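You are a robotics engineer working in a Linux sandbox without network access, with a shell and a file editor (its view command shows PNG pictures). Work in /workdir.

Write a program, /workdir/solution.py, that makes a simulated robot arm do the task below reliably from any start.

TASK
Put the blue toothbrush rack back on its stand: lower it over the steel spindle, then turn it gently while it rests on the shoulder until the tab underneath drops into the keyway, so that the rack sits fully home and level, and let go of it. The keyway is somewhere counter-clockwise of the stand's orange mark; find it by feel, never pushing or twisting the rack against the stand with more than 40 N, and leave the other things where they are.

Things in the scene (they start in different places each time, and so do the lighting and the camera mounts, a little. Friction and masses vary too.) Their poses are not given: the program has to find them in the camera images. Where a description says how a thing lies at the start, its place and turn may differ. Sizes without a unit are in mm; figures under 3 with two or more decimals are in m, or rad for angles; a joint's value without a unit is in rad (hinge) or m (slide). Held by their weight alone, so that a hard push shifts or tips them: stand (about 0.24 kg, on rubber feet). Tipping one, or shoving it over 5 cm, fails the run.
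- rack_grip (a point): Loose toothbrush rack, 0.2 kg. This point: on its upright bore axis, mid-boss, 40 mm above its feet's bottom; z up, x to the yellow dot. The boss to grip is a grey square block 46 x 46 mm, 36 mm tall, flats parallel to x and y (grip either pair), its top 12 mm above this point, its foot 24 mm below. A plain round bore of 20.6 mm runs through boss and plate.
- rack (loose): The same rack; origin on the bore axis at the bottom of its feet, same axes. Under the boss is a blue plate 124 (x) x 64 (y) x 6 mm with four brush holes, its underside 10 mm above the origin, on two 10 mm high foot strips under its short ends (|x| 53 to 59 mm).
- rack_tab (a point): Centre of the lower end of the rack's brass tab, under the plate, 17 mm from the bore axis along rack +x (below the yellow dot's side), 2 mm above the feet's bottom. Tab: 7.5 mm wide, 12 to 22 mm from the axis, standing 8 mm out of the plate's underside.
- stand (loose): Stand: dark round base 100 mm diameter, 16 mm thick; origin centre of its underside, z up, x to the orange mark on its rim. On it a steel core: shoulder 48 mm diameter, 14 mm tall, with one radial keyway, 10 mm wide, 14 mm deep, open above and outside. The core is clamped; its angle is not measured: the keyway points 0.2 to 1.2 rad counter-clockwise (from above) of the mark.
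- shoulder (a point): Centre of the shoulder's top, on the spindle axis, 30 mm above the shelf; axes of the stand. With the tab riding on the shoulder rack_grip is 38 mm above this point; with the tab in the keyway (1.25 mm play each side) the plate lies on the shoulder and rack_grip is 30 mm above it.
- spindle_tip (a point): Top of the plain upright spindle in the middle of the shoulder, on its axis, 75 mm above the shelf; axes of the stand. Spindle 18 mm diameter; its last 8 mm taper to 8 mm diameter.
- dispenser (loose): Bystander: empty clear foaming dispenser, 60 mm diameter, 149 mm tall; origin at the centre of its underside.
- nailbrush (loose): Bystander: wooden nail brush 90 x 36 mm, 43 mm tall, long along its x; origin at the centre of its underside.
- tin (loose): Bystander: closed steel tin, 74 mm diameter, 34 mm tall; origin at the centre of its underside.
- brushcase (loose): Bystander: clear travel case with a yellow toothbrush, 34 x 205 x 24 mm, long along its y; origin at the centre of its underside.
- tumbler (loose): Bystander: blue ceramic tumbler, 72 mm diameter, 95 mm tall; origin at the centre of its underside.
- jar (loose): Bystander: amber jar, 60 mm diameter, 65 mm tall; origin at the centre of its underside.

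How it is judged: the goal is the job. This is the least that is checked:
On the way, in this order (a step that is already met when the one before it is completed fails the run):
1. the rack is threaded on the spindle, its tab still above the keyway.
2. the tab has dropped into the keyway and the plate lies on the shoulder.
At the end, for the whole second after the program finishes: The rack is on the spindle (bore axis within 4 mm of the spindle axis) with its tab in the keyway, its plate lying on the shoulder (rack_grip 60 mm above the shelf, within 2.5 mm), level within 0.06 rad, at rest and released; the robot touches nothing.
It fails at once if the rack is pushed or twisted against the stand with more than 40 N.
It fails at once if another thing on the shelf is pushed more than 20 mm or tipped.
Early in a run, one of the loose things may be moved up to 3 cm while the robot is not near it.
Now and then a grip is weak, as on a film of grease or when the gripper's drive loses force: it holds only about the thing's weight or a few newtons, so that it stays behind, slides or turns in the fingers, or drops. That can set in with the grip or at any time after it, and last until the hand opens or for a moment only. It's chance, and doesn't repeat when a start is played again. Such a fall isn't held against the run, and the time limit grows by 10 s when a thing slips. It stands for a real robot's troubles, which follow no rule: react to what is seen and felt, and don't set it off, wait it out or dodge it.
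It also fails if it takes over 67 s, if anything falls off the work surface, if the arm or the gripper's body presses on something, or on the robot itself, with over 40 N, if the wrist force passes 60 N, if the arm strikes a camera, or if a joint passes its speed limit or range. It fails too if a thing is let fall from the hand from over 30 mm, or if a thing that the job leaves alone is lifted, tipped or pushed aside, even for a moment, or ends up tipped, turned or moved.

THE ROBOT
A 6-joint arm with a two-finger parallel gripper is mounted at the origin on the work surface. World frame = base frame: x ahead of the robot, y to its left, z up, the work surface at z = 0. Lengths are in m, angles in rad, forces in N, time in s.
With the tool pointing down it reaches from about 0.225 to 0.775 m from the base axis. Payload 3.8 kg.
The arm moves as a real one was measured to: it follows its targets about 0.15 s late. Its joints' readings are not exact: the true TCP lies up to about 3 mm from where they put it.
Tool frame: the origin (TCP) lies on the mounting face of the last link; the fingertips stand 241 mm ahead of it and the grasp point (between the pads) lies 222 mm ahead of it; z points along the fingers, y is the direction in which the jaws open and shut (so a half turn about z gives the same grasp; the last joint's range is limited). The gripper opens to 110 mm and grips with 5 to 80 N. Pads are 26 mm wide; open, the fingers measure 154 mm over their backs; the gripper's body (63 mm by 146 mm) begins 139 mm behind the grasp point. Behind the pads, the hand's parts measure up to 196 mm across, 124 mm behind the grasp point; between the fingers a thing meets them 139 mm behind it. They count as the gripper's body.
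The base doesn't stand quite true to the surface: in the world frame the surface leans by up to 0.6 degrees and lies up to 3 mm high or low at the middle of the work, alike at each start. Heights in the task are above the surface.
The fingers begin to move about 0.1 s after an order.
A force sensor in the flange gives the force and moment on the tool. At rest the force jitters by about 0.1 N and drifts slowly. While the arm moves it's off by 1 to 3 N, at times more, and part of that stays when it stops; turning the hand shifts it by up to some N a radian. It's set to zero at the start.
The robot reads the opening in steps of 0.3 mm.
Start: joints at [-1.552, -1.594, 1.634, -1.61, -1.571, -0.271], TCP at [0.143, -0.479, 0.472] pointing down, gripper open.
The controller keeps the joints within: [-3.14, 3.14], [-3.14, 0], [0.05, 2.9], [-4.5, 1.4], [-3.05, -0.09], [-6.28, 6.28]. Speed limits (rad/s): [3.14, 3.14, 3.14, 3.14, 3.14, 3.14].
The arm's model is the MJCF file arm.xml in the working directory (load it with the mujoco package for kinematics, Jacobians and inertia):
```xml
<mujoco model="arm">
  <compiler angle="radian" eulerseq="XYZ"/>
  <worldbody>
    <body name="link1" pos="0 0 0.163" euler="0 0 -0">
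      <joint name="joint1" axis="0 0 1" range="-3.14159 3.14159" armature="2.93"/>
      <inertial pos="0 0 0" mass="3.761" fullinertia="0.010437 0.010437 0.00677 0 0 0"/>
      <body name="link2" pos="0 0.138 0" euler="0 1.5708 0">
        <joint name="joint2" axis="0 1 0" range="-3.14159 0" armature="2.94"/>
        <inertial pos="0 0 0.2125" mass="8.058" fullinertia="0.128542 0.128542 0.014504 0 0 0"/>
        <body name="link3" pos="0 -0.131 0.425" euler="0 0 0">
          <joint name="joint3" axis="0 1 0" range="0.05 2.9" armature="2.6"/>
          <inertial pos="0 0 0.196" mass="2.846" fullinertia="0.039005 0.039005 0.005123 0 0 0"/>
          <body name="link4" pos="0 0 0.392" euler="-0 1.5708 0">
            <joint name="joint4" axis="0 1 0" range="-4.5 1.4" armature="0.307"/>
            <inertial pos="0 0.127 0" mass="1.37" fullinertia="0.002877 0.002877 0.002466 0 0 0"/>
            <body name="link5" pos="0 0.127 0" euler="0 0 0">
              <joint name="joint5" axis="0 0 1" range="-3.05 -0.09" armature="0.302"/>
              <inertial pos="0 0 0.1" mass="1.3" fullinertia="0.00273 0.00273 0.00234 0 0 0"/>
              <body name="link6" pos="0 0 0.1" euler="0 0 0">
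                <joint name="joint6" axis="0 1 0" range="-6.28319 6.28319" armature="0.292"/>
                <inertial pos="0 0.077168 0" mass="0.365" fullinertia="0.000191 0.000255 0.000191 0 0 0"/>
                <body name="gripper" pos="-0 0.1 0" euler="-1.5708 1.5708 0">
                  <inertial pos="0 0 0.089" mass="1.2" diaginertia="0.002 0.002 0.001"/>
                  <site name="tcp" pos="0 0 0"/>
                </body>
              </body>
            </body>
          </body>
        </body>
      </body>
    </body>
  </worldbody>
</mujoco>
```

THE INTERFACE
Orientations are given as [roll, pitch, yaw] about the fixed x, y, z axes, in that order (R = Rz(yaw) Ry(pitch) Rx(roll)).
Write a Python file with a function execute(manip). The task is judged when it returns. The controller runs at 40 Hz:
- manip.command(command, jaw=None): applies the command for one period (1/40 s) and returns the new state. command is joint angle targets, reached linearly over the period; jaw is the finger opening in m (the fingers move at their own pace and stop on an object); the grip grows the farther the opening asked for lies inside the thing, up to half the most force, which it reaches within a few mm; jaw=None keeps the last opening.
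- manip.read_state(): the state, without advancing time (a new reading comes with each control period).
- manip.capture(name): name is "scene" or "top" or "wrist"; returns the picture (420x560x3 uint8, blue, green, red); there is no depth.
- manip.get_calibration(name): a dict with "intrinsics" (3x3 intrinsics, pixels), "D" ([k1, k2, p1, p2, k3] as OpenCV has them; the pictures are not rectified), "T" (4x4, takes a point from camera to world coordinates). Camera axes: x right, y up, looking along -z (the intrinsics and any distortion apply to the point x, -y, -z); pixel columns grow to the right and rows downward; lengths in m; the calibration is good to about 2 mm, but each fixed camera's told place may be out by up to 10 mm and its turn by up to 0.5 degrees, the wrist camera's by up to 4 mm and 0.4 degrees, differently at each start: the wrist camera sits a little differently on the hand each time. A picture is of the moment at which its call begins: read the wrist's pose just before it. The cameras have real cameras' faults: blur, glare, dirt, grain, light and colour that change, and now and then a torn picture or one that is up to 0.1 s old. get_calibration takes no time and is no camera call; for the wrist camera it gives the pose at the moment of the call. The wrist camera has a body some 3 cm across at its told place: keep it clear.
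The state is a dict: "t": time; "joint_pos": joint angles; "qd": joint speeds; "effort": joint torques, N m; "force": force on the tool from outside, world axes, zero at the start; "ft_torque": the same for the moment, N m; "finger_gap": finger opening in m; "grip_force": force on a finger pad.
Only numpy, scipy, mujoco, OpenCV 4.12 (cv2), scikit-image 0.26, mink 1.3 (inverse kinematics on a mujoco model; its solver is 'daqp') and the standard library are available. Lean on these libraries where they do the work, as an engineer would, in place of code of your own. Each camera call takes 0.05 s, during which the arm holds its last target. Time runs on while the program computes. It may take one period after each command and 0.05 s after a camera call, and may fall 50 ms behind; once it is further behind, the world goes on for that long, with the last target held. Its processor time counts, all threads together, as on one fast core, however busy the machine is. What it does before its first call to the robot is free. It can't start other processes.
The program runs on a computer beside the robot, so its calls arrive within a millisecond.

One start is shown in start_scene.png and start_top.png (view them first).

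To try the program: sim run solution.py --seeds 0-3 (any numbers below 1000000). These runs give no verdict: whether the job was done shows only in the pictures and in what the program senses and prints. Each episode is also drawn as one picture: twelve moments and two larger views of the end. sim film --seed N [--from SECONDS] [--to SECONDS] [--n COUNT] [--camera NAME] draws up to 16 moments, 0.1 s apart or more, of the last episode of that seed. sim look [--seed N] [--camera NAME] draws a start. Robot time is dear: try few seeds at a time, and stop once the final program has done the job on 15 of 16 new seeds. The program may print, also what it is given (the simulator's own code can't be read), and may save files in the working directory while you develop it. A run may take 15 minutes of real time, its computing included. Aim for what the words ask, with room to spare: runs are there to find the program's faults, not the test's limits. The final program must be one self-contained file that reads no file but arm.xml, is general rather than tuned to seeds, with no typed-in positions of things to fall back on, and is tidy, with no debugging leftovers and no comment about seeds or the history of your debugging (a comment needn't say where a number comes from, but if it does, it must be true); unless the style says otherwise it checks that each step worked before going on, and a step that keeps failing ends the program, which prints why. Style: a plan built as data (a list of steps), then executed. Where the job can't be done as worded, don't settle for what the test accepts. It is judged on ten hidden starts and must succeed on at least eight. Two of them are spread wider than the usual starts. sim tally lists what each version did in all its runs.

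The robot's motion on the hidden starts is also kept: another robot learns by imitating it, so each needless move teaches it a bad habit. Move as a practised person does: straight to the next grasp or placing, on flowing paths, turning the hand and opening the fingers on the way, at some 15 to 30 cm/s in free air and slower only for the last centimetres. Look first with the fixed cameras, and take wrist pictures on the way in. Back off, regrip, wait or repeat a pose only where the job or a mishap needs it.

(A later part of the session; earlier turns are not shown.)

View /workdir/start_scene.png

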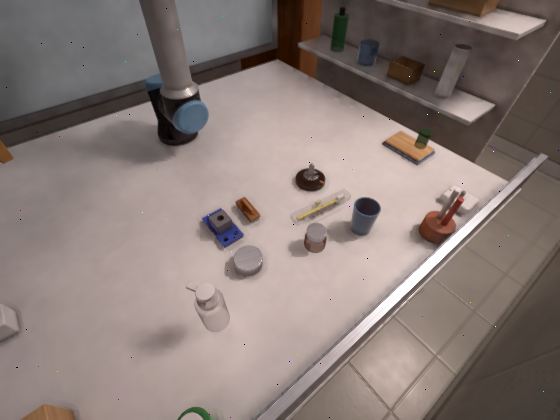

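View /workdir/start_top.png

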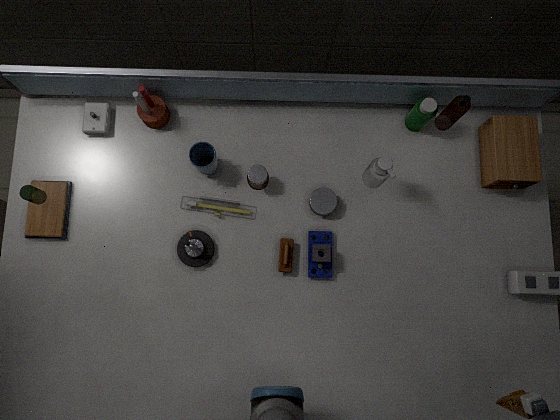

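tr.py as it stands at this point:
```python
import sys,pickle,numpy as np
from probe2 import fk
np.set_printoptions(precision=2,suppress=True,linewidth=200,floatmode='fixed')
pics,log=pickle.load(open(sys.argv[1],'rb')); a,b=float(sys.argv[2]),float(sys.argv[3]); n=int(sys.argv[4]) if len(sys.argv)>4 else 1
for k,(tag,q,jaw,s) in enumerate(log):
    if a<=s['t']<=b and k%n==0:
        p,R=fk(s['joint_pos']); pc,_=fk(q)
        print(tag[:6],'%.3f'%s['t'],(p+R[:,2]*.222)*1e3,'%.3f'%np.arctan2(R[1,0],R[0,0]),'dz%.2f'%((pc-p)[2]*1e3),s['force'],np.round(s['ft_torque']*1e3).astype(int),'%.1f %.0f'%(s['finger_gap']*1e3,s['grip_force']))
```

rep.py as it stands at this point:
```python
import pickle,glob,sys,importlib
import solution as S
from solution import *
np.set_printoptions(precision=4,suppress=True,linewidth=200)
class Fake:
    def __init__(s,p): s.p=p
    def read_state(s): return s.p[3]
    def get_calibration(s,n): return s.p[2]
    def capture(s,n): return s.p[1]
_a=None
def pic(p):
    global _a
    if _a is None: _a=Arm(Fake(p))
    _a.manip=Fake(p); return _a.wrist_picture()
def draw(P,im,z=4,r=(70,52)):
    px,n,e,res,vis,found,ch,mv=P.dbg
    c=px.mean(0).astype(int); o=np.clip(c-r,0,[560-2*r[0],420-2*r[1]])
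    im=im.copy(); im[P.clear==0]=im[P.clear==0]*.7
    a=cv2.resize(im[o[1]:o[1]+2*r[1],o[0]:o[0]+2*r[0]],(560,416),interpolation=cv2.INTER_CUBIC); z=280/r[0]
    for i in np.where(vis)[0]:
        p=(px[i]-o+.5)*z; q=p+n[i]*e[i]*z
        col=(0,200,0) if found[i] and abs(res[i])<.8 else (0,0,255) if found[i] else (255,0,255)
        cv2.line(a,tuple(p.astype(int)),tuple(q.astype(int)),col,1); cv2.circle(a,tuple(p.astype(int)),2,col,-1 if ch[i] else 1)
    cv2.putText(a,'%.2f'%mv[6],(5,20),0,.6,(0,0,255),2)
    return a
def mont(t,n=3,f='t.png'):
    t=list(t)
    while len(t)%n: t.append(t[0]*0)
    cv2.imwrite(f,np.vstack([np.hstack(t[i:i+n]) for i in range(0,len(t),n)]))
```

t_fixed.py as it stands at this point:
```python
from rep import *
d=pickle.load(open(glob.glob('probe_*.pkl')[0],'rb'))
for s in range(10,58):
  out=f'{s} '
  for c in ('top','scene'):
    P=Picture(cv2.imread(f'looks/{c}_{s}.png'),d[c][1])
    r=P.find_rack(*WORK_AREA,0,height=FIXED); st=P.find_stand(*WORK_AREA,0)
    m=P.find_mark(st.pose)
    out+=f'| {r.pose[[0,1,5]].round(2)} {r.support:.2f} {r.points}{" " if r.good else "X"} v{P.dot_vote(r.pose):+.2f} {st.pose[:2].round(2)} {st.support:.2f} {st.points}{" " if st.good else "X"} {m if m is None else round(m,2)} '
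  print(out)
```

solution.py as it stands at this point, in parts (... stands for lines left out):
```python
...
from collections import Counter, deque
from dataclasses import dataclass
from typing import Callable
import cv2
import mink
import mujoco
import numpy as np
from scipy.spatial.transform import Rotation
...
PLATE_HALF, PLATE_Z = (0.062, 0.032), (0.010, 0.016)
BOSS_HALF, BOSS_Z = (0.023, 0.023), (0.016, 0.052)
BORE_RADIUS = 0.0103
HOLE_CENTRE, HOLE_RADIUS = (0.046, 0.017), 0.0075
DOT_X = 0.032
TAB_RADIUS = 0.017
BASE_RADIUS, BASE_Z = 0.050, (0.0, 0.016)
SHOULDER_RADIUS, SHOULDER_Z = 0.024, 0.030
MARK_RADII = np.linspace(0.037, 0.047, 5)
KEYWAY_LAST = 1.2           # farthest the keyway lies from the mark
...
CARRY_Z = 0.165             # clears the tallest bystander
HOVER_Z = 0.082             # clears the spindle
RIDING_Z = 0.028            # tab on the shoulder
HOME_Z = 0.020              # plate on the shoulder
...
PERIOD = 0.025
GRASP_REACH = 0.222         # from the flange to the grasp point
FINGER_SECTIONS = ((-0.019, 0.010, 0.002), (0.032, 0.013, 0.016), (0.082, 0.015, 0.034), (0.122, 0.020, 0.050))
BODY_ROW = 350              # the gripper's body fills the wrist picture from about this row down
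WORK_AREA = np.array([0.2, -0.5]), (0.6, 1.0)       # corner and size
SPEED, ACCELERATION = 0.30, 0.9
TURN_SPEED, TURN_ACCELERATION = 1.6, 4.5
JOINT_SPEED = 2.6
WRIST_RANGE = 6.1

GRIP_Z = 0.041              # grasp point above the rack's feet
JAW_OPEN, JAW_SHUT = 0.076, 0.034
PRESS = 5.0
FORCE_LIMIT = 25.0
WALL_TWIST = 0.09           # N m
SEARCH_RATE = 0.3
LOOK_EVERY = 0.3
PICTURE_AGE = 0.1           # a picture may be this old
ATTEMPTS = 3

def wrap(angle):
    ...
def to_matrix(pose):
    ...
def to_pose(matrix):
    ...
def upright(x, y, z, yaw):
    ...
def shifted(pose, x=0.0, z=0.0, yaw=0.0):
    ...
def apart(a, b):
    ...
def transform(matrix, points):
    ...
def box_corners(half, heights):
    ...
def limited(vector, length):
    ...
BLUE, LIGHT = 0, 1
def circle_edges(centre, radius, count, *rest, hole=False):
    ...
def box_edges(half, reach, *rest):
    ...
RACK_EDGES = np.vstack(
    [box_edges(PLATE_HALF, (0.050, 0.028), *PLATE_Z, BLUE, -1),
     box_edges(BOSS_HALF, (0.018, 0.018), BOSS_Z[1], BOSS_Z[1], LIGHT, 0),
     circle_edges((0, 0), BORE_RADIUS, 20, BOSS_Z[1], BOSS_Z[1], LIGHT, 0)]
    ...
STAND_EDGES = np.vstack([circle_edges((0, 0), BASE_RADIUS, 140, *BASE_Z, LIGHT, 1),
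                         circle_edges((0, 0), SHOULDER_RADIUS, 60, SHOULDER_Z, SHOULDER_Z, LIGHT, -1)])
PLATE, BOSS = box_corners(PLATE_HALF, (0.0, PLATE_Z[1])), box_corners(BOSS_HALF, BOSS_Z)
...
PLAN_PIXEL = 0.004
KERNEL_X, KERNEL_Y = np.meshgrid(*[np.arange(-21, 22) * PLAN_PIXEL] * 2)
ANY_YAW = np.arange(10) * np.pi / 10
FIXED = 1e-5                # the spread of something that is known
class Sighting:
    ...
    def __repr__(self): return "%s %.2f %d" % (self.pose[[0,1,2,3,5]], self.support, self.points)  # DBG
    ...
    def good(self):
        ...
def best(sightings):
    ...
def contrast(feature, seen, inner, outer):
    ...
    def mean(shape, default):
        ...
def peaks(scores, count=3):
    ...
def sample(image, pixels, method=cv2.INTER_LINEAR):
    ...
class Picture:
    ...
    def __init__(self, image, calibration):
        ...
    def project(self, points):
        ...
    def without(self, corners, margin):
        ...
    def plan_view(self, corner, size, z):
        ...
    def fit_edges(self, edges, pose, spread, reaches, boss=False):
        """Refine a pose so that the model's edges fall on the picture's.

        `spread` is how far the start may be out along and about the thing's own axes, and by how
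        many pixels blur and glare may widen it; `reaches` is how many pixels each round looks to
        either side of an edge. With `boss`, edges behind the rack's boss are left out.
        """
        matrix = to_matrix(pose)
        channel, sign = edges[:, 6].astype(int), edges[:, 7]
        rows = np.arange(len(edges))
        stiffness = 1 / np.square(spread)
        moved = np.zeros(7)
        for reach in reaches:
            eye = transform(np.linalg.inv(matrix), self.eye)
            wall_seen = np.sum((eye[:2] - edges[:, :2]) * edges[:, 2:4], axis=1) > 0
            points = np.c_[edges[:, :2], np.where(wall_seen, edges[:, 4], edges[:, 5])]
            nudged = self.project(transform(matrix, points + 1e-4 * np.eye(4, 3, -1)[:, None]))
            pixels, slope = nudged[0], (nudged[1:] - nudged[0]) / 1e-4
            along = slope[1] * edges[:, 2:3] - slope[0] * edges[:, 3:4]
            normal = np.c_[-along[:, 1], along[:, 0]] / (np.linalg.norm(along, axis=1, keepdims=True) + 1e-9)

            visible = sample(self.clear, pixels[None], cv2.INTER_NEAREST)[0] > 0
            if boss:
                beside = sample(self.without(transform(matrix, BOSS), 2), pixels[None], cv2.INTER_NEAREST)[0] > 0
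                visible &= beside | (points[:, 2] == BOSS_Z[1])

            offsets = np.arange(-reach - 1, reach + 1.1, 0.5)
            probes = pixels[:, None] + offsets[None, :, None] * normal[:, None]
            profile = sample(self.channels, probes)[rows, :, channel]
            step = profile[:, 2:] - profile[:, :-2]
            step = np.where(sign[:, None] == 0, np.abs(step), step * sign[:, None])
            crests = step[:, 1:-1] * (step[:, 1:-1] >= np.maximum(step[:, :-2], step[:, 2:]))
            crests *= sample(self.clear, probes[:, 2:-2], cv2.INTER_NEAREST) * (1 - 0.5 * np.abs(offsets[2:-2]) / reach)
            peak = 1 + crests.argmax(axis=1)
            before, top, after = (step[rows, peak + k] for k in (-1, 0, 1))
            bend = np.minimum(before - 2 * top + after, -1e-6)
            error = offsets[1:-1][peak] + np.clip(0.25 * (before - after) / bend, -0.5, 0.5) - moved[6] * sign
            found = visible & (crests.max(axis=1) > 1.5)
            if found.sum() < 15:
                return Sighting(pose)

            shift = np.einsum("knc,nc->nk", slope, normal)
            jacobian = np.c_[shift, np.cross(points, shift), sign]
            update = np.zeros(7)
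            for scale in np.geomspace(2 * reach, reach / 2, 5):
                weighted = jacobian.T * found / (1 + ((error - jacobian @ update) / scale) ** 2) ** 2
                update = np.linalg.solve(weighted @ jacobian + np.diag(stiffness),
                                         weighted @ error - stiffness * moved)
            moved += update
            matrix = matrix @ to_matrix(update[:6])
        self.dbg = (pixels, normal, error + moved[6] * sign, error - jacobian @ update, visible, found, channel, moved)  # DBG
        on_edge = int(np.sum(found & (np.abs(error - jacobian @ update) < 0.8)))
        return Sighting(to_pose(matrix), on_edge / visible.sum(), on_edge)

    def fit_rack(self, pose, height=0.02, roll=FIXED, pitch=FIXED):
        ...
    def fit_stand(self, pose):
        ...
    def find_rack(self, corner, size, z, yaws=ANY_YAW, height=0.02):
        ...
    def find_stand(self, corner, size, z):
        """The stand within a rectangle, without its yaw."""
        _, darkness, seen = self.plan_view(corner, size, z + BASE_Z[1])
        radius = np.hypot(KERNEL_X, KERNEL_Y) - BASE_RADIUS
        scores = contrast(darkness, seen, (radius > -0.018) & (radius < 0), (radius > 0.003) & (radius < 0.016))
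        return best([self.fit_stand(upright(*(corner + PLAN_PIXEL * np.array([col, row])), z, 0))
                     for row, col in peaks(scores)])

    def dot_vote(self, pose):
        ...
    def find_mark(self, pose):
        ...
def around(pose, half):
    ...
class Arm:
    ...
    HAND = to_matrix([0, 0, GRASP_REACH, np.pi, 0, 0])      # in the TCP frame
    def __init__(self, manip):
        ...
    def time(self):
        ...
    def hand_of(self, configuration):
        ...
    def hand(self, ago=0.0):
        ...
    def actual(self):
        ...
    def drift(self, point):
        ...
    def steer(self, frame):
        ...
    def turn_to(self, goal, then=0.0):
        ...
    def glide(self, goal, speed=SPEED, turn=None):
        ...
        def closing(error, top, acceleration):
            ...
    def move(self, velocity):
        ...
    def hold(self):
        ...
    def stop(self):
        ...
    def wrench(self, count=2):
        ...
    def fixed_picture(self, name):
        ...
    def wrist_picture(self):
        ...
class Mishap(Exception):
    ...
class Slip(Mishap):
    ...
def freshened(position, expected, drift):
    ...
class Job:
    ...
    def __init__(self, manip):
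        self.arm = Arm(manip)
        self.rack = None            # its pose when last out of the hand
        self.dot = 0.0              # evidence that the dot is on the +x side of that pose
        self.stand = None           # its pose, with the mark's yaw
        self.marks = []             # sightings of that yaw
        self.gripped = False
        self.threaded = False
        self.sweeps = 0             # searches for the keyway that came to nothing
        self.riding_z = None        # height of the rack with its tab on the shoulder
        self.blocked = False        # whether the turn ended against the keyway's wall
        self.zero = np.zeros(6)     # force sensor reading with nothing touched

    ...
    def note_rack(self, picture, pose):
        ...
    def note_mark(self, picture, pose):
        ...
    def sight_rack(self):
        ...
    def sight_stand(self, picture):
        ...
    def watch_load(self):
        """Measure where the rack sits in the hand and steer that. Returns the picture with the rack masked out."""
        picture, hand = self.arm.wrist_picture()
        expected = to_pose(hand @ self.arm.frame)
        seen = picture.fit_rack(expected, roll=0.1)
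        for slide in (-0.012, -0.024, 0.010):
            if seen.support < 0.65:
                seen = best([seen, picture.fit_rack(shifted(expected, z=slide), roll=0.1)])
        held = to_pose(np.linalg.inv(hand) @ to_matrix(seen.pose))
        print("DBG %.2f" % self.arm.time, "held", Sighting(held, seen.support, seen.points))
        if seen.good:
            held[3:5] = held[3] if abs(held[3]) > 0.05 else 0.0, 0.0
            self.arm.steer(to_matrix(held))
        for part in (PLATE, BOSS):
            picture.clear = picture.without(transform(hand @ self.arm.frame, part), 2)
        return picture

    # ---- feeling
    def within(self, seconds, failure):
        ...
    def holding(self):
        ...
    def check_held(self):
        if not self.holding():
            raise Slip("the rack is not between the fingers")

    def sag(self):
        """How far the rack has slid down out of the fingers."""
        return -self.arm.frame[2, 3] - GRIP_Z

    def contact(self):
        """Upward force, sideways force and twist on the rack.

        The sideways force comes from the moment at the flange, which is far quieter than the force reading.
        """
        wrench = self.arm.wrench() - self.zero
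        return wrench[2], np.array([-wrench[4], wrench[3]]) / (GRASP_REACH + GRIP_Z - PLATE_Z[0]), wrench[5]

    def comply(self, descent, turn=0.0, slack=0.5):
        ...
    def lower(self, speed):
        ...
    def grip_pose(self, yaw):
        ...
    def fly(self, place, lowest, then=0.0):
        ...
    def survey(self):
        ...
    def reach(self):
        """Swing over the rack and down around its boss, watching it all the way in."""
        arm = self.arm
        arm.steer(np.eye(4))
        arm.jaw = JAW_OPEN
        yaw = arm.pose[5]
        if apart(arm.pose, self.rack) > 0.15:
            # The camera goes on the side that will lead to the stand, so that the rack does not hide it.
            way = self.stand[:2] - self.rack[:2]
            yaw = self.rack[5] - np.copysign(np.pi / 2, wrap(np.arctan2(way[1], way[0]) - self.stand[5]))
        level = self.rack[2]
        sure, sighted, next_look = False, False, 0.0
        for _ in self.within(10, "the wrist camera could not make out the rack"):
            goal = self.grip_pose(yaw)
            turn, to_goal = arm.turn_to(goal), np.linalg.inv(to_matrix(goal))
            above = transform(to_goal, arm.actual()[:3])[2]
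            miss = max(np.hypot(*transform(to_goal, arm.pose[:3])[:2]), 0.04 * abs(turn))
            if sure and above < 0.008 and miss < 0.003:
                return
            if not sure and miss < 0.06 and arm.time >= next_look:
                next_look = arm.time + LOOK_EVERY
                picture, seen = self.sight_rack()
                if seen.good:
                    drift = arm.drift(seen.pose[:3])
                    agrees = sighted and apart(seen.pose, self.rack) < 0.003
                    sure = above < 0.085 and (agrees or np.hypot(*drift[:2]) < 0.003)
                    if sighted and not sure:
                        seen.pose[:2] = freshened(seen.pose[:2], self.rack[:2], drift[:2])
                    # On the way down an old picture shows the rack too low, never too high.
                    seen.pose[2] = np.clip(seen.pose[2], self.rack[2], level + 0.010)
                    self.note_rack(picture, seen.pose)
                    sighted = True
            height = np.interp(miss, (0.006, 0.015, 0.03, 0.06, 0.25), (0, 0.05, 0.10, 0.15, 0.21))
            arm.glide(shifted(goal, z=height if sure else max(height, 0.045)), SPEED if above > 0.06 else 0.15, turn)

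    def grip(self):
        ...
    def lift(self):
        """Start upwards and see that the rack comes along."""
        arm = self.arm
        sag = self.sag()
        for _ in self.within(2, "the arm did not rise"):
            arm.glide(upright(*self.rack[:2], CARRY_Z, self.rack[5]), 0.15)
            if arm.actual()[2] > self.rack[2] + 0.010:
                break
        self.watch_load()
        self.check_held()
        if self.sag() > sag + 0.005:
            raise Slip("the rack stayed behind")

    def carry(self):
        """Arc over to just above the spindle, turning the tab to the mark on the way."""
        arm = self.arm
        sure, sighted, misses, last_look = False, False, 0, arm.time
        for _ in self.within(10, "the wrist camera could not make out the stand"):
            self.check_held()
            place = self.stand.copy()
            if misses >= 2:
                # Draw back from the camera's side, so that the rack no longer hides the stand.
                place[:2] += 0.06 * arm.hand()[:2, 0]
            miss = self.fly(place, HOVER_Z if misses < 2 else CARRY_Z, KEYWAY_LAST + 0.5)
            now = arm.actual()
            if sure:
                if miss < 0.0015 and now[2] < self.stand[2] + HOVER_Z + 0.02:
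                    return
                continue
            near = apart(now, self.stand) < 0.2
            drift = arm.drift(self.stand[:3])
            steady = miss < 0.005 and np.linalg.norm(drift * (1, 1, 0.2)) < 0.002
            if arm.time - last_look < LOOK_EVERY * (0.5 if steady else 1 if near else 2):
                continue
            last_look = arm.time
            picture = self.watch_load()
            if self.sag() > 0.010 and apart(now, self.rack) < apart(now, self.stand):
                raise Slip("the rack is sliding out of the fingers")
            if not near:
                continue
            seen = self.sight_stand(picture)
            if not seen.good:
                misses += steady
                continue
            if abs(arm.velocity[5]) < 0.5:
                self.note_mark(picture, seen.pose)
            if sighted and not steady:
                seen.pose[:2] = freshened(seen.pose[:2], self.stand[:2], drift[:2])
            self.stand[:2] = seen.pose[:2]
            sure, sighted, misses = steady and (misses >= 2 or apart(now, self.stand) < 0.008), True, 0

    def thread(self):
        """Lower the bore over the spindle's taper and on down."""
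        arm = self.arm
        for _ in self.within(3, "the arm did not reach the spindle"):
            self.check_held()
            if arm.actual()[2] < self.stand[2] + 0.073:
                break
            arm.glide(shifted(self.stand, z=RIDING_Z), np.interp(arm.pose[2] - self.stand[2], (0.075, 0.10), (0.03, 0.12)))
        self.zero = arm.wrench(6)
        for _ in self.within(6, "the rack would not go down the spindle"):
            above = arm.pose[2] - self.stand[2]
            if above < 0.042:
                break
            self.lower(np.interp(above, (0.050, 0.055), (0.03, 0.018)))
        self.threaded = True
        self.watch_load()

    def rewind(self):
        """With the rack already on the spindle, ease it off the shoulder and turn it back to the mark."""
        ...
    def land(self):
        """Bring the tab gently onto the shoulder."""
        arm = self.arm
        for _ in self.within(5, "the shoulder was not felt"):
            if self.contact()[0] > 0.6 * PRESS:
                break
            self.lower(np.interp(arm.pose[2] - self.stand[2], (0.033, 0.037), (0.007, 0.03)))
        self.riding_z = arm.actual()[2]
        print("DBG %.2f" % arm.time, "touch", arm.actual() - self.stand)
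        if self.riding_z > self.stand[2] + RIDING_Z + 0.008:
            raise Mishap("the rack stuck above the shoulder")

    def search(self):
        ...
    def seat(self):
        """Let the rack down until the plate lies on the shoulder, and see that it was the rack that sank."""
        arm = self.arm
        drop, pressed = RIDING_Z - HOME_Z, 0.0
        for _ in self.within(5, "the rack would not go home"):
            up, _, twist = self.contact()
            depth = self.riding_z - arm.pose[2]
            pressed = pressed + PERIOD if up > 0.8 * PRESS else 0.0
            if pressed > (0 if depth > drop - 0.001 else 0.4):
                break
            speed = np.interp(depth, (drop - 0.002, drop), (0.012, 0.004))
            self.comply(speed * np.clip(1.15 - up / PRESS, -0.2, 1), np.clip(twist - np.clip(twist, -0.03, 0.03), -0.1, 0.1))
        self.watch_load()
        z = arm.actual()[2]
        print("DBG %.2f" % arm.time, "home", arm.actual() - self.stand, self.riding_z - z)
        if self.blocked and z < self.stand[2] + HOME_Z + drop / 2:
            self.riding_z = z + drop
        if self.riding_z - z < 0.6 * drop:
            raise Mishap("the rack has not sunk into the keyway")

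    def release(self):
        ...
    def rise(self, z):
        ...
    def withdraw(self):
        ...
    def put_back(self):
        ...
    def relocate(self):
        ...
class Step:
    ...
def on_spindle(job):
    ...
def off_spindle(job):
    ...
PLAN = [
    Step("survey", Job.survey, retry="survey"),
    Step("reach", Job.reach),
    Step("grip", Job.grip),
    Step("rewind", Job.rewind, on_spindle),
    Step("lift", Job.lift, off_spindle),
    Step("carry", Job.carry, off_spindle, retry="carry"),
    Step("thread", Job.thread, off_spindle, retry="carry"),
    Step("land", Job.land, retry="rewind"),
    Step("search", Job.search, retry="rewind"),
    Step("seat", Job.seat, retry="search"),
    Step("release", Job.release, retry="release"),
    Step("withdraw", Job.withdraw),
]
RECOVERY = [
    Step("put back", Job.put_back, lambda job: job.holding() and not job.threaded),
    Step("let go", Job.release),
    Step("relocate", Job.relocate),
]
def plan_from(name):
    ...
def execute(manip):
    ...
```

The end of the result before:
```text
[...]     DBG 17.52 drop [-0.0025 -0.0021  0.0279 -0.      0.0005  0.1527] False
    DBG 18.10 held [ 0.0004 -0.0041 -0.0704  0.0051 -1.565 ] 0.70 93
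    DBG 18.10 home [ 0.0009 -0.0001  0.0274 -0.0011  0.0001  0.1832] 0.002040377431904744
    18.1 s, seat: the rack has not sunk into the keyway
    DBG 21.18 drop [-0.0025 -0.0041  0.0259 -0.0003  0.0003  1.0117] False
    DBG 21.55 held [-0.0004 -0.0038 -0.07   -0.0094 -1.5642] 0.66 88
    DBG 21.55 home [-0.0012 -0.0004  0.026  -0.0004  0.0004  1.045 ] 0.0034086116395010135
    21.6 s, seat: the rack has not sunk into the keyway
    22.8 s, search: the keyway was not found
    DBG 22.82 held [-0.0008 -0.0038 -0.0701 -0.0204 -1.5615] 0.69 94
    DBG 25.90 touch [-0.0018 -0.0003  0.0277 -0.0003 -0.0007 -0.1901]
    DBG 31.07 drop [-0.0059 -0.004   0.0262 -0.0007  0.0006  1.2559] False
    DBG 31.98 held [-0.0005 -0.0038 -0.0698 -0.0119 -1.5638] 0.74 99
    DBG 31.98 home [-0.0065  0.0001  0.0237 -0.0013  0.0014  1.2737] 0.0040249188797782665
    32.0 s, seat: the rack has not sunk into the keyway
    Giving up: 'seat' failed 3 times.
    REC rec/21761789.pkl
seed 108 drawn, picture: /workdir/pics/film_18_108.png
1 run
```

```bash
cd /workdir; python tr.py rec/21750344.pkl 3.9 5.1 2;python tr.py rec/21750344.pkl 11.5 16.6 8; grep "stand \[" o1.txt|cut -c1-140; cat > t4.py <<'E'
from rep import *
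pics,log=pickle.load(open('rec/21737742.pkl','rb'))
T=[]
for p in [p for p in pics if p[4]=='carry'][1:13]:
    P,h=pic(p)
    for part in (PLATE,BOSS): P.clear=P.without(transform(h@to_matrix(upright(0,0.004,-.041,np.pi/2)),part),2)
    s=P.fit_stand(upright(.5572,-.1695,-.001,0)); print(p[3]['t'],s); T.append(draw(P,p[1]))
mont(T)
E
python t4.py
```

View /workdir/t.png

```text
reach 3.900 [448.33 166.57  48.85] 1.565 dz-6.72 [-0.62  0.03 -0.01] [ -1  -8 -44] 76.1 0
grip 3.950 [448.32 166.50  45.96] 1.565 dz-4.44 [-0.18 -0.41  0.01] [  1  -6 -18] 76.1 0
grip 4.000 [448.40 166.48  44.06] 1.565 dz-2.83 [-0.82  0.12 -0.34] [ -3 -20 -17] 76.1 0
grip 4.050 [448.35 166.47  42.72] 1.565 dz-1.63 [-0.51 -0.52  0.23] [-11 -12 -20] 67.0 0
grip 4.100 [448.37 166.46  41.96] 1.565 dz-0.92 [-0.36 -0.15  0.43] [  3  -9 -15] 50.0 0
grip 4.150 [448.49 166.45  41.69] 1.565 dz-0.67 [-4.54 -0.32 11.14] [-147 1410  -70] 44.1 40
lift 4.250 [448.65 166.49  41.61] 1.565 dz0.18 [-5.02 -0.67 13.59] [-180 1571  -62] 43.8 40
lift 4.300 [448.60 166.51  41.71] 1.565 dz4.01 [-1.64 -0.25  4.20] [-15 324 -46] 44.1 40
lift 4.350 [448.30 166.46  42.38] 1.565 dz10.23 [-0.94 -0.51 -2.31] [  13 -100  -57] 45.3 11
lift 4.400 [448.17 166.41  45.06] 1.565 dz15.05 [-0.33 -0.83 -1.88] [  20 -137  -34] 45.6 8
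lift 4.450 [448.22 166.42  49.84] 1.565 dz17.77 [-0.91 -0.04 -1.57] [ 21 162 -24] 45.3 8
put ba 4.550 [448.58 166.48  62.15] 1.565 dz12.17 [-0.17 -1.00 -0.92] [ 23 140 -29] 44.7 8
put ba 4.600 [448.70 166.50  66.97] 1.565 dz10.92 [ 0.23 -0.51 -1.13] [ 37  31 -20] 43.5 8
put ba 4.650 [448.72 166.49  71.15] 1.565 dz7.34 [ 1.36 -0.82  1.29] [ 38 -39 -34] 39.7 0
put ba 4.700 [448.82 166.49  74.48] 1.565 dz4.00 [ 0.27 -0.37 -0.16] [  9 -13 -17] 35.9 0
put ba 4.750 [448.81 166.51  76.46] 1.565 dz2.03 [-0.28 -0.10 -0.30] [ 14   4 -18] 34.7 0
put ba 4.800 [448.76 166.49  77.51] 1.565 dz0.97 [-0.42 -0.57  0.24] [ 26   5 -37] 34.1 0
let go 4.900 [448.61 166.47  78.23] 1.565 dz0.26 [-0.61 -0.35 -0.15] [ 35  15 -28] 34.1 0
let go 4.950 [448.60 166.45  78.37] 1.565 dz0.12 [-0.47 -0.29 -0.33] [ 31   9 -31] 34.1 0
let go 5.000 [448.61 166.48  78.45] 1.565 dz0.04 [-0.43 -0.14 -0.28] [ 33  10 -21] 43.2 0
let go 5.050 [448.59 166.47  78.48] 1.565 dz0.01 [-0.51 -0.19 -0.22] [ 27  13 -20] 60.0 0
reloca 5.100 [448.57 166.48  78.48] 1.565 dz0.01 [-0.30 -0.01 -0.13] [ 20   7 -27] 70.3 0
land 11.550 [ 449.96 -318.32   73.31] 2.072 dz-1.22 [ 1.38  1.02 -1.58] [-19 -30  62] 45.9 4
land 11.750 [ 450.00 -318.33   71.48] 2.072 dz-0.79 [ 1.32  0.82 -2.14] [-31  -9  77] 45.9 3
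land 11.950 [ 450.00 -318.35   70.06] 2.072 dz-0.76 [ 1.23  0.99 -2.18] [-26   1  68] 45.9 3
search 12.150 [ 450.08 -318.49   68.89] 2.072 dz-0.76 [-0.52  1.18  3.21] [ 63 328  73] 45.9 3
search 12.350 [ 450.07 -318.76   68.61] 2.099 dz-0.34 [0.81 0.60 4.25] [-278 -115   59] 45.9 3
search 12.550 [ 450.07 -318.80   68.66] 2.155 dz-0.29 [1.93 0.36 3.01] [-227 -243   70] 45.9 3
search 12.750 [ 450.20 -318.94   68.67] 2.215 dz-0.30 [1.92 0.46 2.52] [-194 -225   71] 45.9 3
search 12.950 [ 450.36 -319.05   68.67] 2.275 dz-0.31 [1.80 0.88 2.74] [-203 -246   84] 45.9 3
search 13.150 [ 450.46 -319.14   68.68] 2.335 dz-0.30 [2.07 1.43 2.68] [-196 -266   94] 45.9 3
search 13.350 [ 450.54 -319.21   68.67] 2.395 dz-0.27 [1.93 1.51 3.07] [-169 -267   95] 45.9 3
search 13.550 [ 450.64 -319.24   68.69] 2.455 dz-0.26 [1.53 2.05 2.50] [-158 -278  108] 45.9 3
search 13.750 [ 450.65 -319.27   68.68] 2.515 dz-0.28 [1.96 1.93 2.46] [-130 -269  103] 45.9 3
search 13.950 [ 450.64 -319.28   68.66] 2.575 dz-0.28 [2.49 2.19 2.64] [-127 -261  118] 45.9 3
search 14.150 [ 450.66 -319.29   68.63] 2.635 dz-0.29 [2.33 2.54 3.28] [-120 -286  137] 45.9 3
search 14.350 [ 450.66 -319.31   68.64] 2.695 dz-0.29 [2.58 2.61 2.87] [-107 -300  113] 45.9 3
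search 14.550 [ 450.64 -319.33   68.61] 2.755 dz-0.29 [2.75 3.73 2.83] [-102 -290  142] 45.9 3
search 14.750 [ 450.63 -319.31   68.56] 2.815 dz-0.25 [2.56 3.36 2.93] [-104 -305  134] 45.9 3
search 14.950 [ 450.63 -319.30   68.56] 2.875 dz-0.27 [2.07 3.95 2.82] [-104 -306  124] 45.9 3
search 15.150 [ 450.65 -319.32   68.54] 2.935 dz-0.26 [2.52 3.71 3.14] [ -82 -309  144] 45.9 3
search 15.350 [ 450.59 -319.30   68.46] 2.995 dz-0.24 [2.71 3.89 1.36] [ -94 -276  139] 45.9 3
search 15.550 [ 450.33 -319.10   68.04] 3.055 dz-0.12 [ 1.17  4.15 -1.57] [-47  35 160] 45.9 3
seat 15.750 [ 450.31 -319.09   67.20] 3.081 dz-0.90 [ 1.66  4.60 -2.35] [-58   7 144] 45.9 3
seat 15.950 [ 450.30 -319.06   65.27] 3.083 dz-1.37 [ 1.72  4.51 -1.70] [-57  -7 154] 45.9 3
seat 16.150 [ 450.29 -319.07   62.93] 3.083 dz-1.16 [ 1.48  4.20 -2.55] [-62  14 139] 45.9 3
seat 16.350 [ 450.30 -319.08   61.23] 3.083 dz-0.50 [ 1.06  4.85 -0.35] [ 60 115 142] 45.9 3
releas 16.600 [ 450.43 -319.17   60.69] 3.083 dz-0.15 [1.76 4.44 0.19] [-77  11 155] 48.8 0
    DBG top stand [ 0.5708 -0.1433 -0.     -0.      0.    ] 0.92 183 0.036985167969883596
    DBG 7.36 stand [ 0.5571 -0.1882 -0.0005 -0.      0.    ] 0.90 114 [0.5306 0.0482 0.1599] 0.04597219726760544
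    DBG 7.68 stand [ 0.556  -0.1907 -0.0005 -0.      0.0415] 0.87 174 [ 0.5429 -0.0328  0.1635] 0.021120197668349064
    DBG 8.01 stand [ 0.5586 -0.1929 -0.0005 -0.      0.037 ] 0.87 174 [ 0.5504 -0.115   0.1651] 0.05470816316527074
    DBG 8.33 stand [ 0.5531 -0.1738 -0.0005 -0.      0.    ] 0.51 41 [ 0.5565 -0.1745  0.1427] None
    DBG 8.63 stand [ 0.5512 -0.178  -0.0005  0.     -0.    ] 0.51 23 [ 0.5579 -0.1873  0.0973] None
    DBG 8.78 stand [ 0.5559 -0.1905 -0.0005 -0.      0.0415] 0.55 36 [ 0.5578 -0.188   0.0865] None
    DBG 8.96 stand [ 0.5559 -0.1903 -0.0005 -0.      0.0415] 0.65 40 [ 0.558  -0.188   0.0826] None
    DBG 9.26 stand [ 0.5559 -0.1836 -0.0005 -0.      0.0415] 0.62 45 [ 0.5574 -0.179   0.0908] None
    DBG 9.58 stand [ 0.5561 -0.1678 -0.0005  0.     -0.    ] 0.89 114 [ 0.5567 -0.1396  0.1323] 0.07448441988953286
    DBG 9.88 stand [ 0.5565 -0.1768 -0.0005 -0.      0.046 ] 0.79 128 [ 0.5566 -0.1384  0.1614] 0.06630027644268889
    DBG 10.21 stand [ 0.5557 -0.1714 -0.0005  0.      0.0503] 0.81 65 [ 0.5568 -0.1719  0.1361] None
    DBG 10.51 stand [ 0.5567 -0.1698 -0.0005 -0.      0.0503] 0.85 45 [ 0.5558 -0.173   0.0935] None
    DBG 10.66 stand [ 0.5565 -0.1696 -0.0005 -0.      0.0503] 0.90 47 [ 0.5558 -0.1717  0.0849] None
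7.3583 [ 0.5539 -0.1712 -0.001   0.     -0.    ] 0.30 49
7.6833 [ 0.555  -0.1726 -0.001  -0.      0.    ] 0.35 71
8.0083 [ 0.5581 -0.1729 -0.001  -0.     -0.    ] 0.28 55
8.3333 [ 0.5558 -0.1712 -0.001   0.      0.    ] 0.84 65
8.6333 [ 0.5564 -0.1713 -0.001  -0.      0.    ] 0.98 40
8.7833 [ 0.5569 -0.1694 -0.001  -0.      0.    ] 1.00 36
8.9583 [ 0.5569 -0.169  -0.001  -0.      0.    ] 1.00 35
9.2583 [ 0.553  -0.1683 -0.001   0.     -0.    ] 0.71 32
9.5833 [ 0.5561 -0.1677 -0.001   0.      0.    ] 0.88 114
9.8833 [ 0.5565 -0.1768 -0.001  -0.     -0.    ] 0.79 130
10.2083 [ 0.5557 -0.1713 -0.001   0.      0.    ] 0.78 62
10.5083 [ 0.5567 -0.1695 -0.001   0.      0.    ] 0.85 44
```

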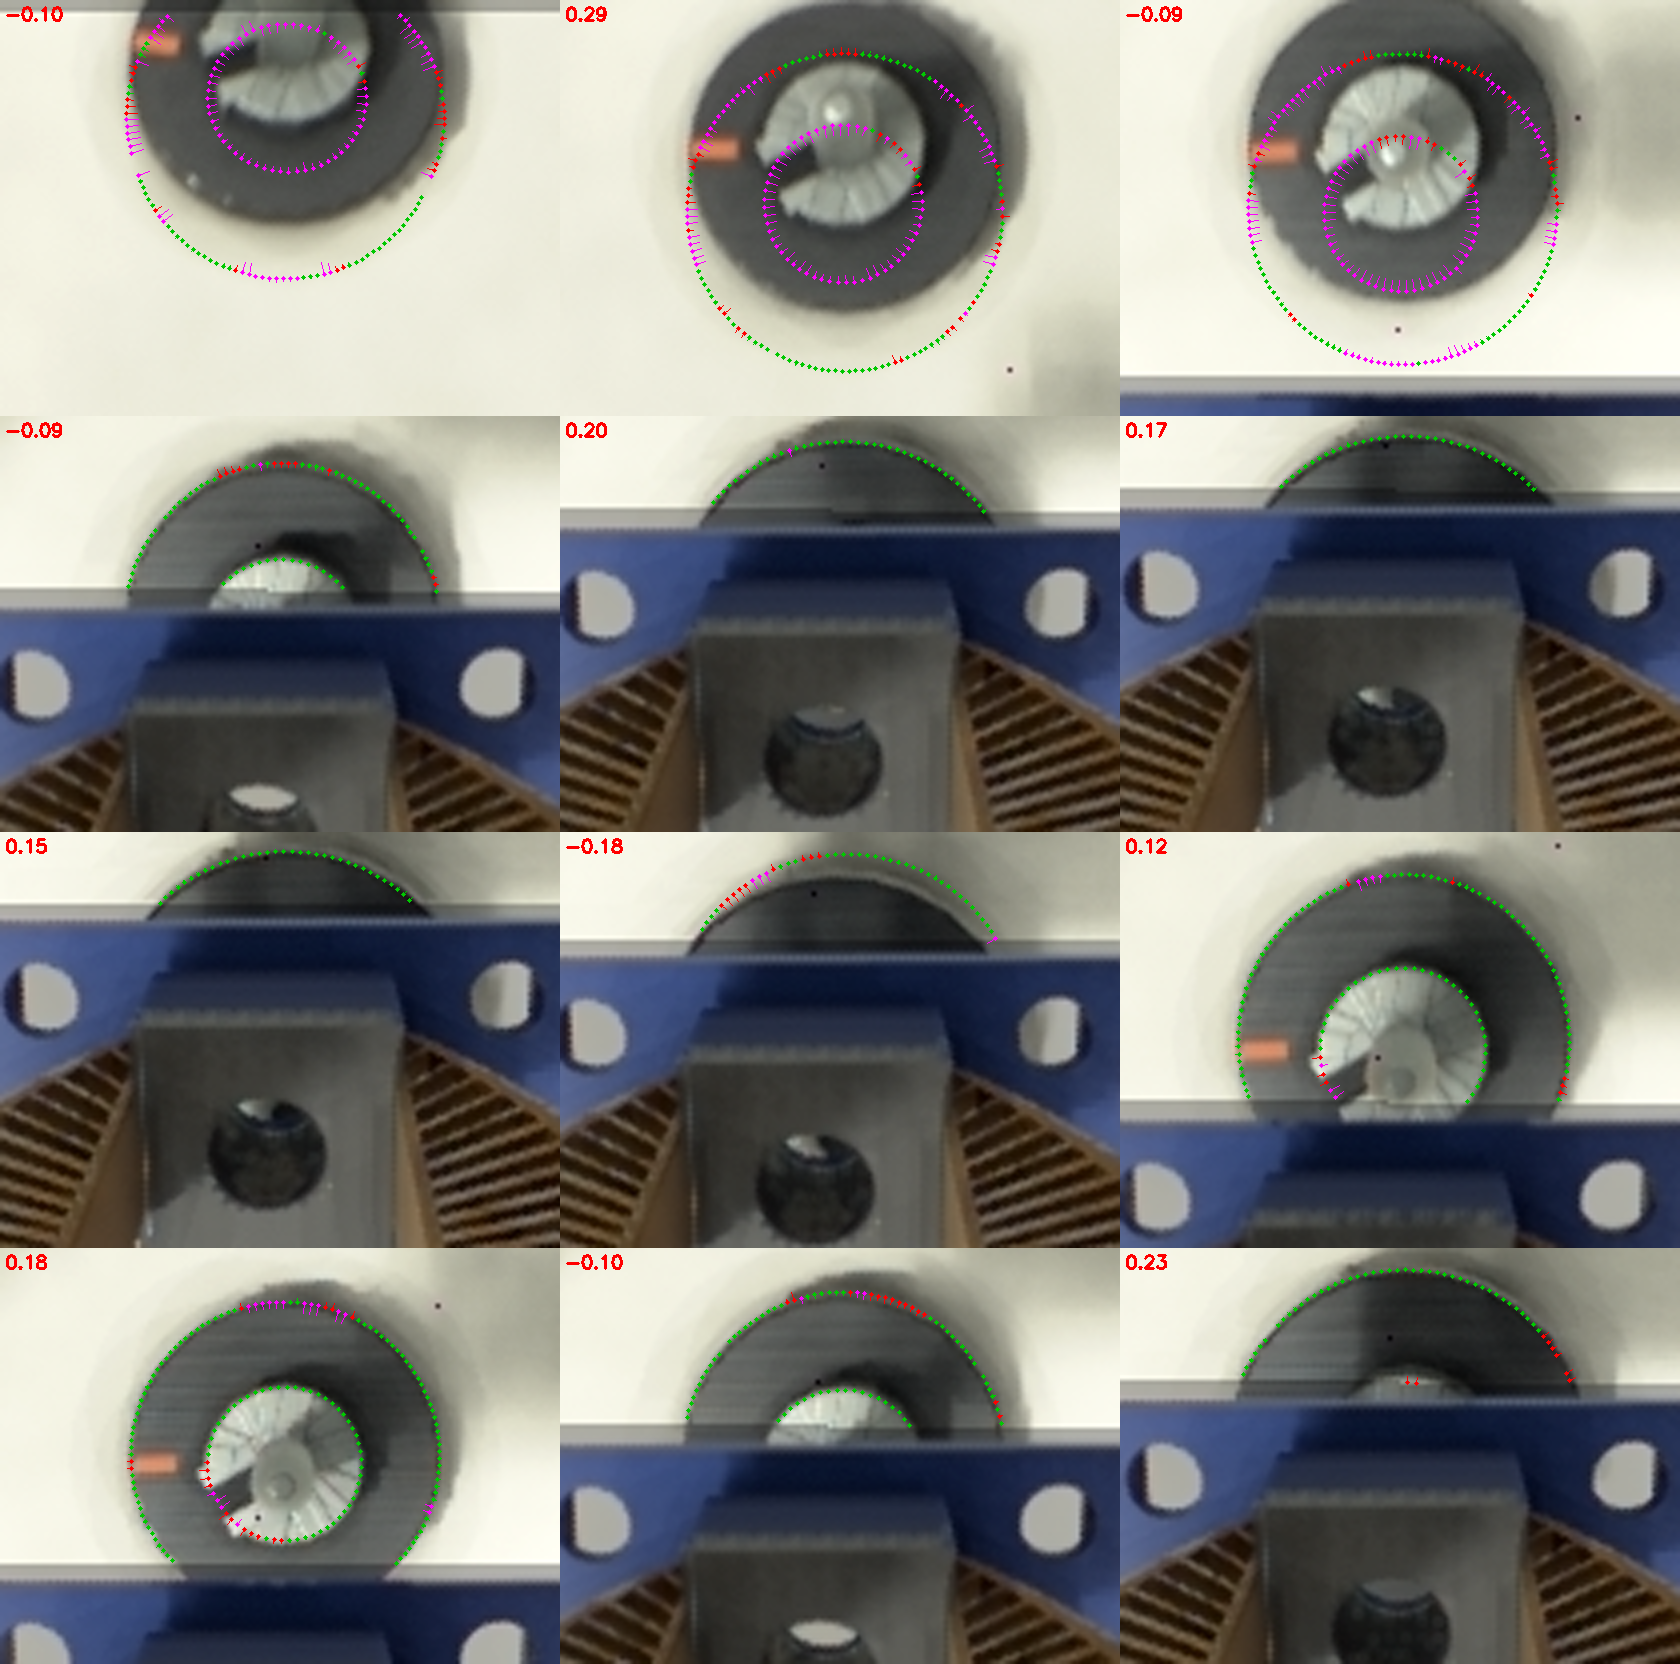

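```bash
cd /workdir; python - <<'E'
s=open('solution.py').read()
def rp(a,b):
    global s
    assert a in s,a
    s=s.replace(a,b)
rp("found = visible & (crests.max(axis=1) > 1.5)","""faintest = 1.5 + 0.04 * profile.mean(axis=1) * (channel == LIGHT) * np.abs(sign)     # shadows are no rims
            found = visible & (crests.max(axis=1) > faintest)""")
rp('''        radius = np.hypot(KERNEL_X, KERNEL_Y) - BASE_RADIUS
        scores = contrast(darkness, seen, (radius > -0.018) & (radius < 0), (radius > 0.003) & (radius < 0.016))
''','''        seen = cv2.erode(seen, np.ones((3, 3)))
        radius = np.hypot(KERNEL_X, KERNEL_Y) + 1e-9
        rim = np.exp(-((radius - BASE_RADIUS) / PLAN_PIXEL) ** 2) / radius
        # How much the picture brightens outwards along the part of the rim that is in view.
        scores = sum(cv2.filter2D(-seen * cv2.Sobel(darkness, -1, *axis, scale=0.25), -1, rim * outward,
                                  borderType=cv2.BORDER_CONSTANT)
                     for axis, outward in (((1, 0), KERNEL_X), ((0, 1), KERNEL_Y)))
''')
rp('''                    if sighted and not sure:
''','''                    if not sure:
''')
rp("            if sighted and not steady:\n","            if not steady:\n")
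rp("sure, sighted, misses, last_look = False, False, 0, arm.time","sure, misses, last_look = False, 0, arm.time")
rp("sure, sighted, misses = steady and (misses >= 2 or apart(now, self.stand) < 0.008), True, 0","sure, misses = steady and (misses >= 2 or apart(now, self.stand) < 0.008), 0")
rp('''sure, sighted, next_look = False, False, 0.0''','''sure, earlier, next_look = False, None, 0.0''')
rp('''                    agrees = sighted and apart(seen.pose, self.rack) < 0.003
''','''                    agrees = earlier is not None and apart(seen.pose, earlier) < 0.002
                    earlier = seen.pose.copy()
''')
rp("                    sighted = True\n","")
rp("if sure and above < 0.008 and","if sure and above < 0.005 and")
rp('''        held = to_pose(np.linalg.inv(hand) @ to_matrix(seen.pose))
        print("DBG %.2f" % self.arm.time, "held", Sighting(held, seen.support, seen.points))
        if seen.good:
            held[3:5] = held[3] if abs(held[3]) > 0.05 else 0.0, 0.0
            self.arm.steer(to_matrix(held))
''','''        held = to_pose(np.linalg.inv(hand) @ to_matrix(seen.pose))
        if seen.good:
            # The rack can only tilt about the jaws' axis; a slight tilt counts once it has been seen twice.
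            tilted = abs(held[3]) > 0.15 or min(abs(held[3]), abs(self.tilt)) > 0.05
            self.tilt, held[3:5] = held[3], (held[3] * tilted, 0.0)
            seen = picture.fit_rack(to_pose(hand @ to_matrix(held)))
        if seen.good:
            self.arm.steer(np.linalg.inv(hand) @ to_matrix(seen.pose))
        print("DBG %.2f" % self.arm.time, "held", Sighting(to_pose(self.arm.frame), seen.support, seen.points), "%.3f" % self.tilt)
''')
rp("        self.gripped = False\n        self.threaded","        self.gripped = False\n        self.tilt = 0.0             # of the rack in the fingers, as last seen\n        self.threaded")
rp('''            arm.glide(upright(*self.rack[:2], CARRY_Z, self.rack[5]), 0.15)
''','''            arm.glide(upright(*self.rack[:2], CARRY_Z, self.rack[5]), 0.15)
            if arm.state["grip_force"] < FIRM_GRIP:
                raise Slip("the grip has gone slack")
''')
rp("PRESS = 5.0\n","FIRM_GRIP = 15.0\nMOST_SAG = 0.010            # how far the rack may slide out of the fingers\nPRESS = 5.0\n")
rp("if self.sag() > 0.010 and","if self.sag() > MOST_SAG and")
rp('''        self.zero = arm.wrench(6)
        for _ in self.within(6, "the rack would not go down the spindle"):
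            above = arm.pose[2] - self.stand[2]
            if above < 0.042:
                break
            self.lower(np.interp(above, (0.050, 0.055), (0.03, 0.018)))
''','''        self.zero = arm.wrench(6)
        next_look = arm.time + 2 * LOOK_EVERY
        for _ in self.within(5, "the rack would not go down the spindle"):
            if arm.time > next_look:
                next_look = arm.time + 3 * LOOK_EVERY
                self.watch_load()
            above = arm.pose[2] - self.stand[2]
            if above < 0.042:
                break
            self.lower(np.interp(above, (0.050, 0.055), (0.027, 0.018)))
''')
rp("(0.033, 0.037), (0.007, 0.03)","(0.033, 0.037), (0.007, 0.027)")
rp('''            raise Mishap("the rack stuck above the shoulder")
''','''            raise Mishap("the rack stuck above the shoulder")
        self.check_sag()
''')
rp('''        if self.riding_z - z < 0.6 * drop:
''','''        if self.riding_z - z < 0.6 * drop:
            self.check_sag()
''')
rp('''    def contact(self):''','''    def check_sag(self):
        if self.sag() > MOST_SAG:
            raise Slip("the rack has slid too far out of the fingers")

    def contact(self):''')
rp('''            if self.sag() > MOST_SAG and apart(now, self.rack) < apart(now, self.stand):
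                raise Slip("the rack is sliding out of the fingers")
''','''            if apart(now, self.rack) < apart(now, self.stand):
                self.check_sag()        # beyond half way the spindle is the nearer place to set it down
''')
open('solution.py','w').write(s)
E
python t_fixed.py | grep -c X;python t_fixed.py | grep  "X\|None"
cat > t5.py <<'E'
# stand search from wrong priors, on all recorded carry pictures
from rep import *
import time
rng=np.random.default_rng(0); n=ok=bad=0; ts=[]
for f in sorted(glob.glob('rec/*.pkl')):
    pics,log=pickle.load(open(f,'rb'))
    L=[l for l in log if l[0]=='search']
    if not L or f.endswith('61789.pkl'): continue
    _,h=pic(('w',pics[1][1],pics[1][2],L[0][3])); st=h[:3,3].copy(); lvl=st[2]-.069
    for p in [p for p in pics if p[4]=='carry'][-5:]:
        P,h=pic(p)
        if np.hypot(*(h[:2,3]-st[:2]))>.03: continue
        r=P.fit_rack(to_pose(h@to_matrix(upright(0,0,-.041,np.pi/2))))
        for part in (PLATE,BOSS): P.clear=P.without(transform(to_matrix(r.pose),part),2)
        for k in range(6):
            a=rng.uniform(0,7); pr=upright(*(st[:2]+rng.uniform(.005,.04)*np.array([np.cos(a),np.sin(a)])),lvl,0)
            t=time.process_time()
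            s=P.fit_stand(pr)
            if s.support<.75: s=best([s,P.find_stand(*around(pr,.11),lvl)])
            ts.append(time.process_time()-t)
            e=apart(s.pose,st); n+=1
            if s.good and e<.008: ok+=1
            else: print(f,'%.2f'%p[3]['t'],s,s.good,'%.4f'%e); bad+=s.good
print(n,ok,bad,np.max(ts),np.mean(ts))
E
python t5.py | tail -70
```

```text
1
45 | [0.59 0.23 0.42] 0.90 181  v+0.40 [ 0.39 -0.19] 0.95 191  0.1 | [0.57 0.21 0.38] 0.88 175  v+0.22 [ 0.37 -0.2 ] 0.91 182  None 
57 | [0.41 0.25 0.05] 0.94 196  v-0.80 [ 0.5  -0.33] 0.98 196  0.21 | [0.74 0.04 2.44] 0.27 44X v+0.13 [ 0.5  -0.35] 0.95 191  0.25 
rec/21673590.pkl 6.69 [ 0.4505  0.2333 -0.0013  0.      0.    ] 0.50 39 False 0.0046
rec/21673590.pkl 6.69 [ 0.4505  0.2333 -0.0013  0.      0.    ] 0.49 38 False 0.0046
rec/21673590.pkl 6.69 [ 0.4505  0.2333 -0.0013  0.      0.    ] 0.49 38 False 0.0046
rec/21673590.pkl 6.69 [ 0.4505  0.2333 -0.0013  0.      0.    ] 0.50 39 False 0.0047
rec/21677396.pkl 5.88 [ 0.5419  0.3239 -0.0016 -0.      0.    ] 0.73 117 True 0.0119
rec/21677396.pkl 5.88 [ 0.5419  0.3239 -0.0016 -0.      0.    ] 0.73 117 True 0.0119
rec/21677396.pkl 5.88 [ 0.5419  0.3239 -0.0016 -0.      0.    ] 0.74 118 True 0.0119
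rec/21677396.pkl 5.88 [ 0.5419  0.3239 -0.0016 -0.      0.    ] 0.73 117 True 0.0119
rec/21677396.pkl 5.88 [ 0.5419  0.3239 -0.0016 -0.      0.    ] 0.73 117 True 0.0119
rec/21677396.pkl 5.88 [ 0.5419  0.3239 -0.0016 -0.      0.    ] 0.74 119 True 0.0119
rec/21677396.pkl 6.17 [ 0.5416  0.3149 -0.0016  0.     -0.    ] 0.45 42 False 0.0030
rec/21677396.pkl 6.17 [ 0.5415  0.3147 -0.0016 -0.     -0.    ] 0.45 42 False 0.0028
rec/21677396.pkl 6.47 [ 0.5439  0.314  -0.0016 -0.     -0.    ] 0.35 28 False 0.0025
rec/21720903.pkl 5.33 [ 0.577   0.1064 -0.0001  0.      0.    ] 0.50 43 False 0.0053
rec/21720903.pkl 5.33 [ 0.5795  0.1119 -0.0001  0.      0.    ] 0.30 28 False 0.0109
rec/21720903.pkl 5.33 [ 0.5739  0.1033 -0.0001 -0.     -0.    ] 0.59 48 False 0.0014
rec/21720903.pkl 5.33 [ 0.5795  0.1128 -0.0001  0.     -0.    ] 0.34 33 False 0.0117
rec/21720903.pkl 5.33 [ 0.5773  0.1069 -0.0001  0.      0.    ] 0.47 40 False 0.0059
rec/21720903.pkl 5.33 [ 0.5773  0.1074 -0.0001  0.      0.    ] 0.38 34 False 0.0062
rec/21720903.pkl 5.58 [ 0.5792  0.1107 -0.0001 -0.     -0.    ] 0.21 16 False 0.0098
rec/21720903.pkl 5.58 [ 0.5774  0.1058 -0.0001  0.     -0.    ] 0.30 20 False 0.0054
rec/21720903.pkl 5.58 [ 0.5553  0.0881 -0.0001 -0.      0.    ] 0.39 14 False 0.0230
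rec/21720903.pkl 5.58 [ 0.579   0.1099 -0.0001  0.     -0.    ] 0.21 16 False 0.0091
rec/21721164.pkl 7.72 [ 0.4885 -0.2848  0.001   0.      0.    ] 0.12 11 False 0.0154
rec/21721164.pkl 7.72 [ 0.4872 -0.2878  0.001  -0.      0.    ] 0.18 17 False 0.0177
rec/21721164.pkl 7.72 [ 0.4874 -0.2883  0.001   0.     -0.    ] 0.14 13 False 0.0183
rec/21721164.pkl 7.88 [ 0.4796 -0.2745  0.001  -0.     -0.    ] 0.34 22 False 0.0043
rec/21721164.pkl 7.88 [ 0.4859 -0.2729  0.001  -0.      0.    ] 0.25 17 False 0.0045
rec/21721164.pkl 7.88 [ 0.489  -0.2794  0.001  -0.      0.    ] 0.12 10 False 0.0112
rec/21721164.pkl 7.88 [ 0.4864 -0.2854  0.001   0.     -0.    ] 0.20 18 False 0.0152
rec/21737742.pkl 10.21 [ 0.5488 -0.1779  0.0013 -0.     -0.    ] 0.36 32 False 0.0139
rec/21737742.pkl 10.21 [ 0.5537 -0.1734  0.0013 -0.      0.    ] 0.45 37 False 0.0074
rec/21737742.pkl 10.21 [ 0.5487 -0.178   0.0013 -0.     -0.    ] 0.35 31 False 0.0141
rec/21737742.pkl 10.21 [ 0.5486 -0.1779  0.0013 -0.     -0.    ] 0.35 31 False 0.0140
rec/21737742.pkl 10.51 [ 0.5526 -0.174   0.0013 -0.      0.    ] 0.29 18 False 0.0086
rec/21737742.pkl 10.51 [ 0.5527 -0.1744  0.0013 -0.      0.    ] 0.48 31 False 0.0087
rec/21737742.pkl 10.51 [ 0.553  -0.1742  0.0013 -0.      0.    ] 0.45 29 False 0.0083
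rec/21737742.pkl 10.66 [ 0.5534 -0.1737  0.0013 -0.      0.    ] 0.40 25 False 0.0078
rec/21737742.pkl 10.66 [ 0.5531 -0.174   0.0013 -0.      0.    ] 0.38 24 False 0.0082
rec/21737742.pkl 10.66 [ 0.5535 -0.1736  0.0013 -0.      0.    ] 0.40 25 False 0.0076
rec/21737742.pkl 10.66 [ 0.5534 -0.1735  0.0013 -0.      0.    ] 0.34 22 False 0.0077
rec/21737742.pkl 10.66 [ 0.5529 -0.1743  0.0013 -0.      0.    ] 0.41 26 False 0.0085
rec/21750344.pkl 8.55 [ 0.456  -0.323  -0.0001 -0.      0.    ] 0.20 30 False 0.0074
rec/21750344.pkl 8.55 [ 0.4583 -0.3242 -0.0001  0.      0.    ] 0.31 47 False 0.0100
rec/21750344.pkl 8.88 [ 0.4572 -0.3237 -0.0001 -0.     -0.    ] 0.47 32 False 0.0088
rec/21750344.pkl 8.88 [ 0.4572 -0.3235 -0.0001 -0.     -0.    ] 0.46 31 False 0.0088
rec/21750344.pkl 8.88 [ 0.4573 -0.3236 -0.0001 -0.     -0.    ] 0.43 29 False 0.0089
rec/21750344.pkl 8.88 [ 0.4573 -0.3237 -0.0001 -0.     -0.    ] 0.41 28 False 0.0090
rec/21750344.pkl 8.88 [ 0.4576 -0.3237 -0.0001 -0.     -0.    ] 0.43 30 False 0.0091
rec/21750344.pkl 9.18 [ 0.453  -0.3197 -0.0001 -0.     -0.    ] 0.31 19 False 0.0031
rec/21750344.pkl 9.18 [ 0.453  -0.3196 -0.0001 -0.     -0.    ] 0.31 19 False 0.0031
rec/21750344.pkl 9.18 [ 0.4536 -0.3221 -0.0001  0.      0.    ] 0.37 25 False 0.0050
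rec/21750344.pkl 9.18 [ 0.4532 -0.3199 -0.0001 -0.     -0.    ] 0.32 20 False 0.0034
rec/21750344.pkl 9.18 [ 0.4543 -0.3227 -0.0001  0.      0.    ] 0.35 24 False 0.0060
rec/21750344.pkl 9.35 [ 0.4542 -0.322  -0.0001  0.      0.    ] 0.34 23 False 0.0054
rec/21750344.pkl 9.35 [ 0.4542 -0.322  -0.0001  0.     -0.    ] 0.36 24 False 0.0054
rec/21750344.pkl 9.35 [ 0.4536 -0.3214 -0.0001 -0.     -0.    ] 0.28 18 False 0.0046
rec/21750344.pkl 9.35 [ 0.4536 -0.3209 -0.0001 -0.     -0.    ] 0.32 21 False 0.0042
rec/21750344.pkl 9.35 [ 0.4537 -0.3213 -0.0001 -0.     -0.    ] 0.26 17 False 0.0046
216 157 6 0.02874091099999987 0.012300141560185227
```

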